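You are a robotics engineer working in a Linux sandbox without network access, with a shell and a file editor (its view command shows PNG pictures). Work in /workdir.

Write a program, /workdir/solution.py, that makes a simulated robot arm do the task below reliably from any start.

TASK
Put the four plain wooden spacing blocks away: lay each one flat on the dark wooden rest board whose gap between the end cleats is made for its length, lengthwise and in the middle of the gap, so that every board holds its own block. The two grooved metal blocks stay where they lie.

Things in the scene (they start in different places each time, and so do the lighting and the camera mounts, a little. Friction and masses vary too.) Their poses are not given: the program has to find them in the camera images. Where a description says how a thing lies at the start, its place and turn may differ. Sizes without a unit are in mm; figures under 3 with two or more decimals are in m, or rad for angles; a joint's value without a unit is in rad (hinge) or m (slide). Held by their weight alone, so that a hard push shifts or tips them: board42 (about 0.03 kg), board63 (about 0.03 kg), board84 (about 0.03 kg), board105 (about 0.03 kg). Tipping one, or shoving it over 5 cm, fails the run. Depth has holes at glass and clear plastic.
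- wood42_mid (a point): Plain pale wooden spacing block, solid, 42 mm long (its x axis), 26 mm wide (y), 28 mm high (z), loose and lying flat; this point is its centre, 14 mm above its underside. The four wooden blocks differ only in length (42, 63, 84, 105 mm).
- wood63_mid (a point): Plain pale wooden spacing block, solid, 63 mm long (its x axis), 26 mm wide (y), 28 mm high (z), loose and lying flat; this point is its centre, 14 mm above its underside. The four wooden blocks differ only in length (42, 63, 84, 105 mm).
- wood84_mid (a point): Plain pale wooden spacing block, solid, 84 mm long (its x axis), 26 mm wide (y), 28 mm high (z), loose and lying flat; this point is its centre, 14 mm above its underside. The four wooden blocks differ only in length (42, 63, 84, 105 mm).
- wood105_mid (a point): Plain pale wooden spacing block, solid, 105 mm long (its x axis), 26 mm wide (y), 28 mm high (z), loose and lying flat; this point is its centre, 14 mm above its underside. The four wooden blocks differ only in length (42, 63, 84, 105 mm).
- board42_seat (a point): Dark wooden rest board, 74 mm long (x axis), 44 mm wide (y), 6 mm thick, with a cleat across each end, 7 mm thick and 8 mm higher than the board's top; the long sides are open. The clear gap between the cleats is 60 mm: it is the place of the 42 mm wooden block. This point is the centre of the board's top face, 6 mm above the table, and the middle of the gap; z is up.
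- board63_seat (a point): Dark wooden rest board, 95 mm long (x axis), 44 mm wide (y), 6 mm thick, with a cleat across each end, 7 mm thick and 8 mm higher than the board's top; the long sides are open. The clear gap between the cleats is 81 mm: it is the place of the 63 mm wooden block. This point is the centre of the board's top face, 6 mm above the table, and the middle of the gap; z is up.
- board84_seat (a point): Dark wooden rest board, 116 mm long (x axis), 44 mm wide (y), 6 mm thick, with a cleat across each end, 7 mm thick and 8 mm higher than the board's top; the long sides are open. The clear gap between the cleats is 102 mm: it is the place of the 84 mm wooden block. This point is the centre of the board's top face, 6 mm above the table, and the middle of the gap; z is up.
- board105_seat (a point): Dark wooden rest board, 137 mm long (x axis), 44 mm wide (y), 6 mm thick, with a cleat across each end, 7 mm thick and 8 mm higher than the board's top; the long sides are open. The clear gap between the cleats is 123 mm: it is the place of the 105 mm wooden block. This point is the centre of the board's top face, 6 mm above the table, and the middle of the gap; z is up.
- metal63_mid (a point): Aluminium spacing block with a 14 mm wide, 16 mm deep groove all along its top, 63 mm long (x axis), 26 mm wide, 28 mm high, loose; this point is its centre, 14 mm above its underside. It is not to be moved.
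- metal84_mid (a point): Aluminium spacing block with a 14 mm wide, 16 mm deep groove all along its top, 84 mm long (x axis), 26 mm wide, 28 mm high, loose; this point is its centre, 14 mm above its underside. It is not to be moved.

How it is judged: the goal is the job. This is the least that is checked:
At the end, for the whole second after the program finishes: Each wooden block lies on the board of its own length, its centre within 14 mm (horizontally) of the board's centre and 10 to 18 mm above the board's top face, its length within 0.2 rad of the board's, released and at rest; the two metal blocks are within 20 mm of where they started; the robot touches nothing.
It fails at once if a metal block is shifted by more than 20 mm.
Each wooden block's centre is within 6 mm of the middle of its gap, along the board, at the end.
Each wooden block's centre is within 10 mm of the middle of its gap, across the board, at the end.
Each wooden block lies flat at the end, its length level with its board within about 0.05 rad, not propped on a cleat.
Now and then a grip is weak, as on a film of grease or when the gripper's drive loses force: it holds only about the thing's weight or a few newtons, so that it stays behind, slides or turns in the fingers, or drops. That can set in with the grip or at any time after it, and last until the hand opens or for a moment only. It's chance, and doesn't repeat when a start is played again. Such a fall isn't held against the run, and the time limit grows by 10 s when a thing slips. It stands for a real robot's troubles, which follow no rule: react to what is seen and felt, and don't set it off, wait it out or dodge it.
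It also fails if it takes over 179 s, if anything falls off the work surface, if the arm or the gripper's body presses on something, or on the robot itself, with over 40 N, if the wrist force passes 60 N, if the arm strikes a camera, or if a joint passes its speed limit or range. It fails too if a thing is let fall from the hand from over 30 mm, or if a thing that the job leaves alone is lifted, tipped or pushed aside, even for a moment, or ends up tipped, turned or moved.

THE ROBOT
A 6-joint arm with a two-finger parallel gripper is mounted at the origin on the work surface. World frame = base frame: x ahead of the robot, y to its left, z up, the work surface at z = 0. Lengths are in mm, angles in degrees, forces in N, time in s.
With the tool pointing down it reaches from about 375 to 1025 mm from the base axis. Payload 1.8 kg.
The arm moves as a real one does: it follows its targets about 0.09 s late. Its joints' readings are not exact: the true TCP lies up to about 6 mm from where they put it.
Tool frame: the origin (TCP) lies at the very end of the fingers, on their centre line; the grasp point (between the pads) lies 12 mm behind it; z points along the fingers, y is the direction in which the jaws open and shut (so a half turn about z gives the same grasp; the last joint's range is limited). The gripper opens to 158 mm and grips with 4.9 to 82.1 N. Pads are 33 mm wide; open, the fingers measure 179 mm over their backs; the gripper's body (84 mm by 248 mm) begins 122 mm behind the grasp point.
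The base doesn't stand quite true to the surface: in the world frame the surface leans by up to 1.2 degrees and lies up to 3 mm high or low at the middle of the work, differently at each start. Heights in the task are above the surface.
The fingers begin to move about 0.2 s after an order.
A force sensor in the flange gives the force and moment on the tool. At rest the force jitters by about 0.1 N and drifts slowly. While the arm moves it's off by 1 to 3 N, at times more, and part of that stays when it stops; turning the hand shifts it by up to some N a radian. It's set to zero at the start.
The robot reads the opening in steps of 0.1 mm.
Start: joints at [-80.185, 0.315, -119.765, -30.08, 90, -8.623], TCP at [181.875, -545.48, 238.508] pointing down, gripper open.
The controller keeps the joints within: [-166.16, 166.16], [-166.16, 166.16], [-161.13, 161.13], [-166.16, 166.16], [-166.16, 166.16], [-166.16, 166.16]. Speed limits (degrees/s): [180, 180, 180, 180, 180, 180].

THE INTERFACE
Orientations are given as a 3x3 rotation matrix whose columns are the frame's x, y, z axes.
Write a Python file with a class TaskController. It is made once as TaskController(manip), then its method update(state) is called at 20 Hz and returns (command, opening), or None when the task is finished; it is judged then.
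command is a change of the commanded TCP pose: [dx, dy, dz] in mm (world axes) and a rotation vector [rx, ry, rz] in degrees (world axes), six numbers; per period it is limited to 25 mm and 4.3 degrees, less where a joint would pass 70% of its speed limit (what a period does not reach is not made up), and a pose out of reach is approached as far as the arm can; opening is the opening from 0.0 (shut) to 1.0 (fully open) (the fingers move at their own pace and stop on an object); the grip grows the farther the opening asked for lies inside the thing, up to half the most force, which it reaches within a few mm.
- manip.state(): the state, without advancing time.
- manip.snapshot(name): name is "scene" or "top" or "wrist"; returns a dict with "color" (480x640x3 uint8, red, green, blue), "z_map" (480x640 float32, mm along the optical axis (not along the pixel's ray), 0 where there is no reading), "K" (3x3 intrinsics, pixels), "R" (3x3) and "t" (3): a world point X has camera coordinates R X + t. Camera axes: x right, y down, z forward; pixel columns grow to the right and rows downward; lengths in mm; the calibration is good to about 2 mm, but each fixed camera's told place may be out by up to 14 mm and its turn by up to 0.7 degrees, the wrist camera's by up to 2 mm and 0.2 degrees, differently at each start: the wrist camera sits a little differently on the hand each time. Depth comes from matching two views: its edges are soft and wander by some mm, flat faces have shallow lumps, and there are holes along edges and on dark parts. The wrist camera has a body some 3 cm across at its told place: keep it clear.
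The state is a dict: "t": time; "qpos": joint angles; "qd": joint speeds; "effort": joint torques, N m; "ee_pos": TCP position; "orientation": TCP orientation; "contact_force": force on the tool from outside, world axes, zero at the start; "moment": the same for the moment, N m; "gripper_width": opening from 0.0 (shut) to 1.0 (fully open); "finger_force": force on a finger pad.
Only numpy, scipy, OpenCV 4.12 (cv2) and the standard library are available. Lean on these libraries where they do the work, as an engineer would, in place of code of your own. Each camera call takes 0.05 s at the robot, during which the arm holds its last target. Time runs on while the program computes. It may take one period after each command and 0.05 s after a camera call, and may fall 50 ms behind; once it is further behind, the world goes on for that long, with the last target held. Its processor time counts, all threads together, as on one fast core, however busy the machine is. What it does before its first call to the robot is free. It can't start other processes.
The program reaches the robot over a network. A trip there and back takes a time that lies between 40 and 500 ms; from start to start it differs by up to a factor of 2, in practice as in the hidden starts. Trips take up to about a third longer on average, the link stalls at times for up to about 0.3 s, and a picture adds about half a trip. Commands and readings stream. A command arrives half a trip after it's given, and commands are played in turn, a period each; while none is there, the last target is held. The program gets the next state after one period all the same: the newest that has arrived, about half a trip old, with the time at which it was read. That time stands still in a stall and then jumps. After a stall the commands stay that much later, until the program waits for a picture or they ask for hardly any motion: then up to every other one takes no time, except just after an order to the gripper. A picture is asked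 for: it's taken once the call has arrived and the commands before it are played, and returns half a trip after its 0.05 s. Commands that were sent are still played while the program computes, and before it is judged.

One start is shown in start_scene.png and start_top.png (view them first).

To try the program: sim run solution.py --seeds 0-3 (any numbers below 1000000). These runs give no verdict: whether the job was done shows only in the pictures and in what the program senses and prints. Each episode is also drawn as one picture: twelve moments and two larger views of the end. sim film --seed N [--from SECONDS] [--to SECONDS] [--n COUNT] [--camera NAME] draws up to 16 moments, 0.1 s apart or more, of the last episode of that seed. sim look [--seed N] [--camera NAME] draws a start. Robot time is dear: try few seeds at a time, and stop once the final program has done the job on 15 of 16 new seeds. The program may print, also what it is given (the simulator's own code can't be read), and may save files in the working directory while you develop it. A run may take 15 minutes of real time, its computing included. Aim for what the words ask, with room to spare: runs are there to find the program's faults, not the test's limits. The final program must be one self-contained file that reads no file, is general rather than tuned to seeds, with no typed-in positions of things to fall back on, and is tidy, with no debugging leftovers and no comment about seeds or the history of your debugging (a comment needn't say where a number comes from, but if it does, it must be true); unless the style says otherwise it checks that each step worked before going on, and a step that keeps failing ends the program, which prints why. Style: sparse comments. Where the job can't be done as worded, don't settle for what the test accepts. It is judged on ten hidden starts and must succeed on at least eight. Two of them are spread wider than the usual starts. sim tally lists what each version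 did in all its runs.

View /workdir/start_scene.png

View /workdir/start_top.png

```bash
cd /workdir; ls -la; sim --help; sim run --help; sim look --help; sim film --help; nproc; python3 -V
```

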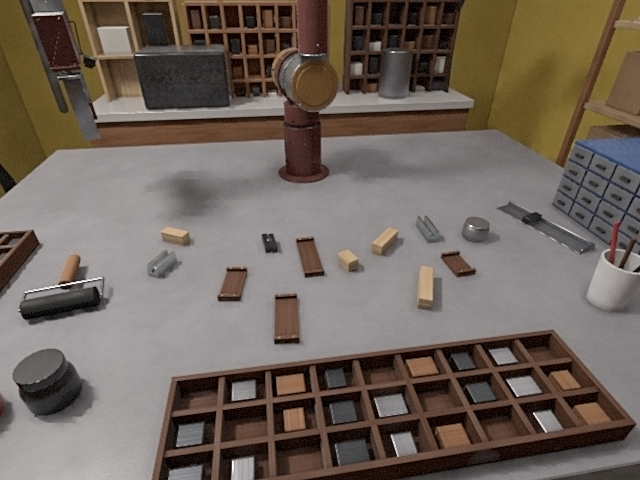

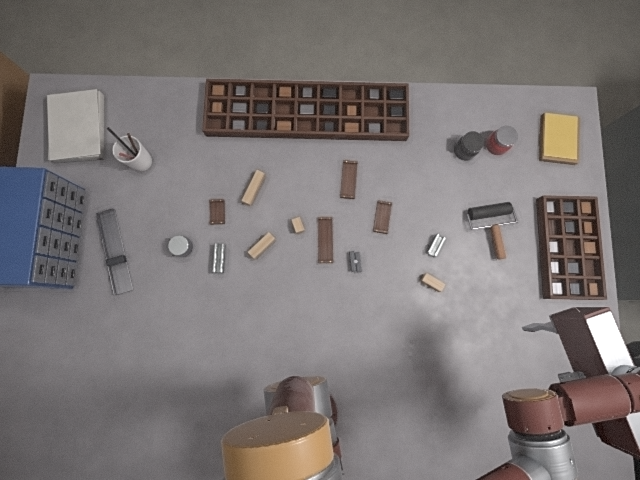

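```text
total 860
drwxr-xr-x  3 agent agent   4096 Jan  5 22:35 .
drwxr-xr-x 23 root  root    4096 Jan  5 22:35 ..
drwxr-xr-x  2 agent agent   4096 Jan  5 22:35 pics
-rw-r--r--  1 agent agent 457294 Jan  1  1970 start_scene.png
-rw-r--r--  1 agent agent 408152 Jan  1  1970 start_top.png
usage: sim [-h] {run,look,film,tally} ...

positional arguments:
  {run,look,film,tally}

options:
  -h, --help            show this help message and exit
usage: sim run [-h] [--seeds SEEDS] [--film] program

positional arguments:
  program

options:
  -h, --help     show this help message and exit
  --seeds SEEDS
  --film
usage: sim look [-h] [--seed SEED] [--camera CAMERA]

options:
  -h, --help       show this help message and exit
  --seed SEED
  --camera CAMERA
usage: sim film [-h] [--seed SEED] [--from START] [--to STOP] [--n N]
                [--camera CAMERA]

options:
  -h, --help       show this help message and exit
  --seed SEED
  --from START
  --to STOP
  --n N
  --camera CAMERA
4
Python 3.13.15
```

```bash
cd /workdir; for s in 1 2 3 4 5 6; do sim look --seed $s --camera top; done; sim look --seed 1 --camera wrist; ls pics; python3 -c "import matplotlib; print('mpl')"
```

```text
picture: /workdir/pics/look_1.png
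picture: /workdir/pics/look_2.png
picture: /workdir/pics/look_3.png
picture: /workdir/pics/look_4.png
picture: /workdir/pics/look_5.png
picture: /workdir/pics/look_6.png
picture: /workdir/pics/look_7.png
look_1.png
look_2.png
look_3.png
look_4.png
look_5.png
look_6.png
look_7.png
Traceback (most recent call last):
  File "<string>", line 1, in <module>
    import matplotlib; print('mpl')
    ^^^^^^^^^^^^^^^^^
ModuleNotFoundError: No module named 'matplotlib'
```

```bash
cd /workdir; python3 -c "
import cv2,numpy as np
I=[cv2.imread(f'pics/look_{i}.png') for i in range(1,8)]
print([i.shape for i in I])
cv2.imwrite('m.png',np.vstack([np.hstack(I[0:3]),np.hstack(I[3:6])]))"
```

View /workdir/m.png

View /workdir/pics/look_7.png

```text
[(480, 640, 3), (480, 640, 3), (480, 640, 3), (480, 640, 3), (480, 640, 3), (480, 640, 3), (480, 640, 3)]
```

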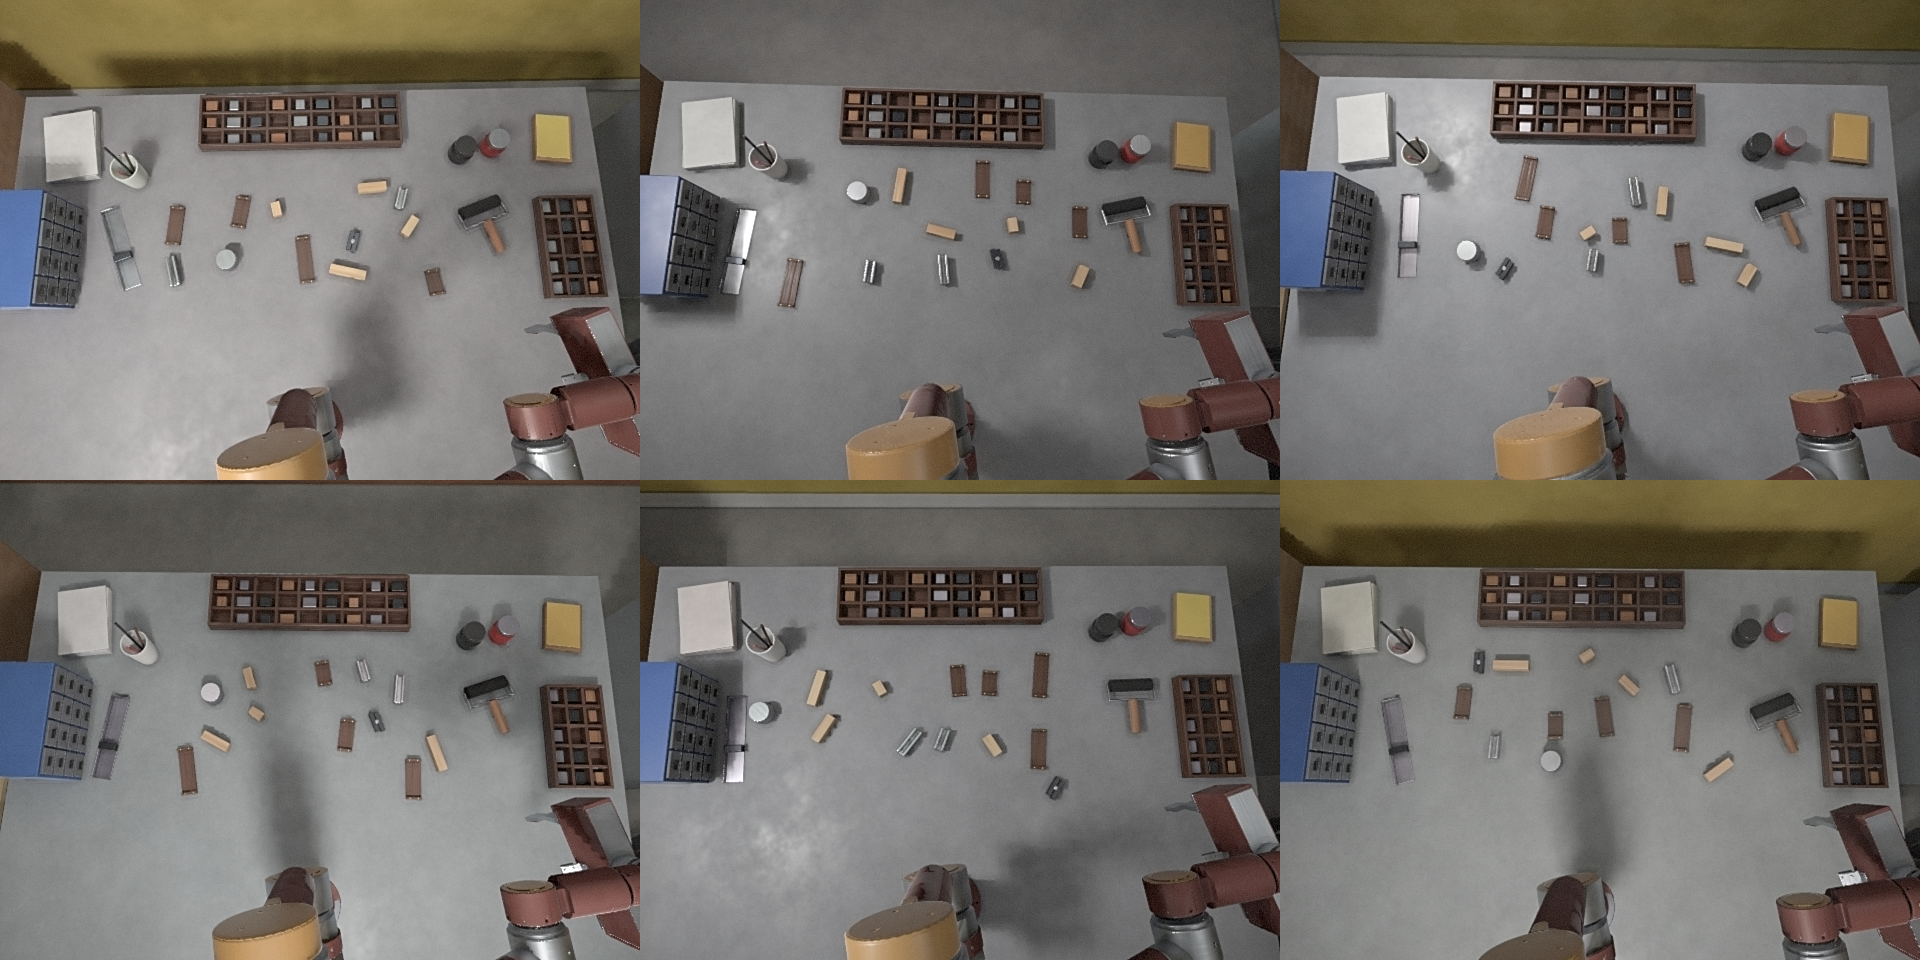

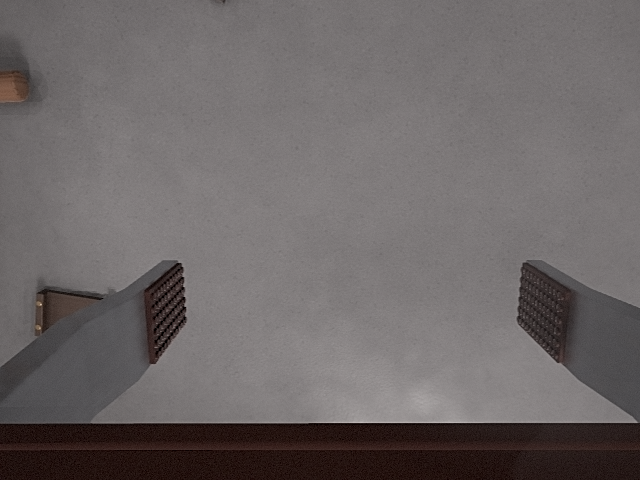

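```bash
cd /workdir; mkdir -p data; cat > probe.py <<'E'
import numpy as np, pickle, time, os
np.set_printoptions(precision=3, suppress=True)
class TaskController:
    def __init__(s, m):
        s.m=m
    def update(s, st):
        d={'state':st}
        print(st)
        for n in ('top','scene','wrist'):
            d[n]=c=s.m.snapshot(n)
            print(n,list(c),c['K'],c['R'],-c['R'].T@c['t'],s.m.state()['t'])
        R=np.array(st['orientation']);print(R.T@c['R'].T, R.T@(-c['R'].T@c['t']-st['ee_pos']))
        pickle.dump(d,open('data/start_%d.pkl'%(int(d['top']['t'][0]*1000)%100000),'wb'))
        return None
E
sim run probe.py --seeds 1-5; ls data
```

```text
seed 1: ran (2.18 s)
  peaks (forces smoothed over 0.04 s; joint_speed as a share of its limit): {'wrist_N': 0.75, 'joint_speed': 0.0}
  printed:
    {'t': 0.0, 'qpos': array([ -80.193,    0.32 , -120.307,  -29.719,   89.997,   -8.623]), 'qd': array([-0.309,  0.454, -0.527,  0.346, -0.14 ,  0.109]), 'effort': array([  0.42 , -38.341,  23.677,  -5.356,   0.044,   0.023]), 'ee_pos': array([ 180.622, -538.74 ,  231.892]), 'orientation': array([[ 0.316, -0.949, -0.003],
           [-0.949, -0.316,  0.016],
           [-0.016, -0.002, -1.   ]]), 'contact_force': array([0., 0., 0.]), 'moment': array([0.014, 0.009, 0.005]), 'finger_force': 0.0, 'gripper_width': 0.9997593108690146}
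    top ['color', 'z_map', 'K', 'R', 't'] [[406.632   0.    317.561]
     [  0.    406.632 239.568]
     [  0.      0.      1.   ]] [[-0.02  -1.    -0.008]
     [-0.985  0.021 -0.168]
     [ 0.169  0.005 -0.986]] [ 303.462  -13.907 1190.416] 0.2083
    scene ['color', 'z_map', 'K', 'R', 't'] [[383.183   0.    321.935]
     [  0.    383.183 239.147]
     [  0.      0.      1.   ]] [[ 0.18   0.984  0.008]
     [ 0.54  -0.093 -0.836]
     [-0.822  0.155 -0.548]] [1190.073 -140.493  489.429] 0.475
    wrist ['color', 'z_map', 'K', 'R', 't'] [[498.999   0.    327.927]
     [  0.    498.999 242.559]
     [  0.      0.      1.   ]] [[-0.949 -0.316 -0.001]
     [-0.308  0.924  0.227]
     [-0.071  0.216 -0.974]] [ 215.735 -606.683  458.464] 0.8
    [[ 0.    -0.977 -0.212]
     [ 1.     0.     0.001]
     [-0.001 -0.212  0.977]] [  71.997  -12.361 -227.701]
seed 2: ran (2.34 s)
  peaks (forces smoothed over 0.04 s; joint_speed as a share of its limit): {'wrist_N': 0.14, 'joint_speed': 0.0}
  printed:
    {'t': 0.0, 'qpos': array([ -80.177,    0.316, -119.777,  -29.695,   90.009,   -8.623]), 'qd': array([-0.204, -0.073,  0.174,  0.054, -0.131, -0.102]), 'effort': array([ -0.266, -37.479,  31.291,  -5.552,  -0.027,  -0.018]), 'ee_pos': array([ 181.628, -543.312,  237.043]), 'orientation': array([[ 0.316, -0.949, -0.001],
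           [-0.949, -0.316,  0.007],
           [-0.007, -0.001, -1.   ]]), 'contact_force': array([0., 0., 0.]), 'moment': array([-0.   ,  0.002,  0.002]), 'finger_force': 0.0, 'gripper_width': 0.9997593108690146}
    top ['color', 'z_map', 'K', 'R', 't'] [[406.632   0.    317.561]
     [  0.    406.632 239.568]
     [  0.      0.      1.   ]] [[ 0.013 -1.     0.012]
     [-0.982 -0.015 -0.187]
     [ 0.187 -0.009 -0.982]] [ 297.988  -18.742 1200.205] 0.275
    scene ['color', 'z_map', 'K', 'R', 't'] [[383.183   0.    321.935]
     [  0.    383.183 239.147]
     [  0.      0.      1.   ]] [[ 0.128  0.992  0.001]
     [ 0.579 -0.073 -0.812]
     [-0.806  0.104 -0.583]] [1190.524 -116.639  525.207] 0.6083
    wrist ['color', 'z_map', 'K', 'R', 't'] [[498.999   0.    327.927]
     [  0.    498.999 242.559]
     [  0.      0.      1.   ]] [[-0.949 -0.317  0.   ]
     [-0.309  0.926  0.218]
     [-0.069  0.206 -0.976]] [ 216.406 -609.391  464.727] 0.9417
    [[ 0.    -0.978 -0.211]
     [ 1.     0.     0.001]
     [-0.001 -0.211  0.978]] [  72.125  -12.357 -228.169]
seed 3: ran (2.42 s)
  peaks (forces smoothed over 0.04 s; joint_speed as a share of its limit): {'wrist_N': 0.3, 'joint_speed': 0.0}
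  printed:
    {'t': 0.0, 'qpos': array([ -80.169,    0.599, -119.78 ,  -29.699,   90.022,   -8.623]), 'qd': array([-0.247,  0.063,  0.123,  0.132, -0.318, -0.059]), 'effort': array([ -0.526, -24.624,  30.913,  -5.48 ,  -0.046,  -0.004]), 'ee_pos': array([ 181.722, -542.938,  234.236]), 'orientation': array([[ 0.317, -0.949, -0.002],
           [-0.949, -0.317,  0.012],
           [-0.012, -0.002, -1.   ]]), 'contact_force': array([0., 0., 0.]), 'moment': array([-0.011,  0.002,  0.009]), 'finger_force': 0.0, 'gripper_width': 0.9997593108690146}
    top ['color', 'z_map', 'K', 'R', 't'] [[406.632   0.    317.561]
     [  0.    406.632 239.568]
     [  0.      0.      1.   ]] [[ 0.024 -1.    -0.008]
     [-0.985 -0.022 -0.17 ]
     [ 0.17   0.011 -0.985]] [ 290.543  -25.274 1194.28 ] 0.275
    scene ['color', 'z_map', 'K', 'R', 't'] [[383.183   0.    321.935]
     [  0.    383.183 239.147]
     [  0.      0.      1.   ]] [[ 0.141  0.99   0.   ]
     [ 0.595 -0.084 -0.8  ]
     [-0.792  0.113 -0.601]] [1183.653 -126.048  537.227] 0.6333
    wrist ['color', 'z_map', 'K', 'R', 't'] [[498.999   0.    327.927]
     [  0.    498.999 242.559]
     [  0.      0.      1.   ]] [[-0.948 -0.317 -0.001]
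     [-0.309  0.925  0.222]
     [-0.07   0.211 -0.975]] [ 216.604 -610.154  461.552] 1.0
    [[ 0.    -0.978 -0.211]
     [ 1.    -0.     0.001]
     [-0.001 -0.211  0.977]] [  72.144  -12.304 -228.147]
seed 4: ran (2.18 s)
  peaks (forces smoothed over 0.04 s; joint_speed as a share of its limit): {'wrist_N': 2.59, 'joint_speed': 0.01}
  printed:
    {'t': 0.0, 'qpos': array([ -80.189,    0.577, -120.289,  -29.744,   89.999,   -8.623]), 'qd': array([-0.31 ,  0.964, -1.709,  1.225, -0.4  ,  0.042]), 'effort': array([  0.343, -24.572,  24.044,  -5.318,  -0.012,  -0.013]), 'ee_pos': array([ 180.665, -538.696,  229.633]), 'orientation': array([[ 0.316, -0.949, -0.003],
           [-0.948, -0.316,  0.019],
           [-0.019, -0.003, -1.   ]]), 'contact_force': array([0., 0., 0.]), 'moment': array([ 0.002, -0.004,  0.017]), 'finger_force': 0.0, 'gripper_width': 0.9997593108690146}
    top ['color', 'z_map', 'K', 'R', 't'] [[406.632   0.    317.561]
     [  0.    406.632 239.568]
     [  0.      0.      1.   ]] [[ 0.006 -1.    -0.011]
     [-0.985 -0.004 -0.174]
     [ 0.174  0.012 -0.985]] [ 300.45   -25.276 1192.458] 0.2083
    scene ['color', 'z_map', 'K', 'R', 't'] [[383.183   0.    321.935]
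     [  0.    383.183 239.147]
     [  0.      0.      1.   ]] [[ 0.143  0.99  -0.015]
     [ 0.539 -0.09  -0.837]
     [-0.83   0.112 -0.547]] [1197.166  -98.454  528.117] 0.4917
    wrist ['color', 'z_map', 'K', 'R', 't'] [[498.999   0.    327.927]
     [  0.    498.999 242.559]
     [  0.      0.      1.   ]] [[-0.949 -0.316 -0.002]
     [-0.308  0.922  0.233]
     [-0.072  0.221 -0.973]] [ 215.849 -607.25   454.876] 0.7917
    [[ 0.    -0.977 -0.214]
     [ 1.     0.     0.001]
     [-0.001 -0.214  0.977]] [  71.786  -12.362 -226.64 ]
seed 5: ran (2.38 s)
  peaks (forces smoothed over 0.04 s; joint_speed as a share of its limit): {'wrist_N': 0.78, 'joint_speed': 0.0}
  printed:
    {'t': 0.0, 'qpos': array([ -80.177,    0.32 , -120.312,  -29.72 ,   90.01 ,   -8.623]), 'qd': array([-0.207,  0.573, -0.507,  0.205, -0.223,  0.005]), 'effort': array([ -0.233, -37.864,  23.836,  -5.368,  -0.049,   0.011]), 'ee_pos': array([ 180.83 , -538.644,  231.852]), 'orientation': array([[ 0.316, -0.949, -0.003],
           [-0.948, -0.316,  0.016],
           [-0.016, -0.003, -1.   ]]), 'contact_force': array([0., 0., 0.]), 'moment': array([-0.017, -0.006, -0.001]), 'finger_force': 0.0, 'gripper_width': 0.9997593108690146}
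    top ['color', 'z_map', 'K', 'R', 't'] [[406.632   0.    317.561]
     [  0.    406.632 239.568]
     [  0.      0.      1.   ]] [[-0.021 -1.    -0.001]
     [-0.985  0.021 -0.173]
     [ 0.173 -0.003 -0.985]] [ 298.309  -26.2   1176.32 ] 0.4333
    scene ['color', 'z_map', 'K', 'R', 't'] [[383.183   0.    321.935]
     [  0.    383.183 239.147]
     [  0.      0.      1.   ]] [[ 0.139  0.99   0.031]
     [ 0.571 -0.055 -0.819]
     [-0.809  0.132 -0.573]] [1185.974 -138.174  526.298] 0.7083
    wrist ['color', 'z_map', 'K', 'R', 't'] [[498.999   0.    327.927]
     [  0.    498.999 242.559]
     [  0.      0.      1.   ]] [[-0.949 -0.317 -0.001]
     [-0.309  0.924  0.227]
     [-0.071  0.216 -0.974]] [ 215.925 -606.608  458.479] 0.9917
    [[ 0.    -0.977 -0.212]
     [ 1.     0.     0.001]
     [-0.001 -0.212  0.977]] [  72.008  -12.369 -227.755]
5 run
start_1921.pkl
start_63170.pkl
start_76853.pkl
start_80857.pkl
start_86161.pkl
```

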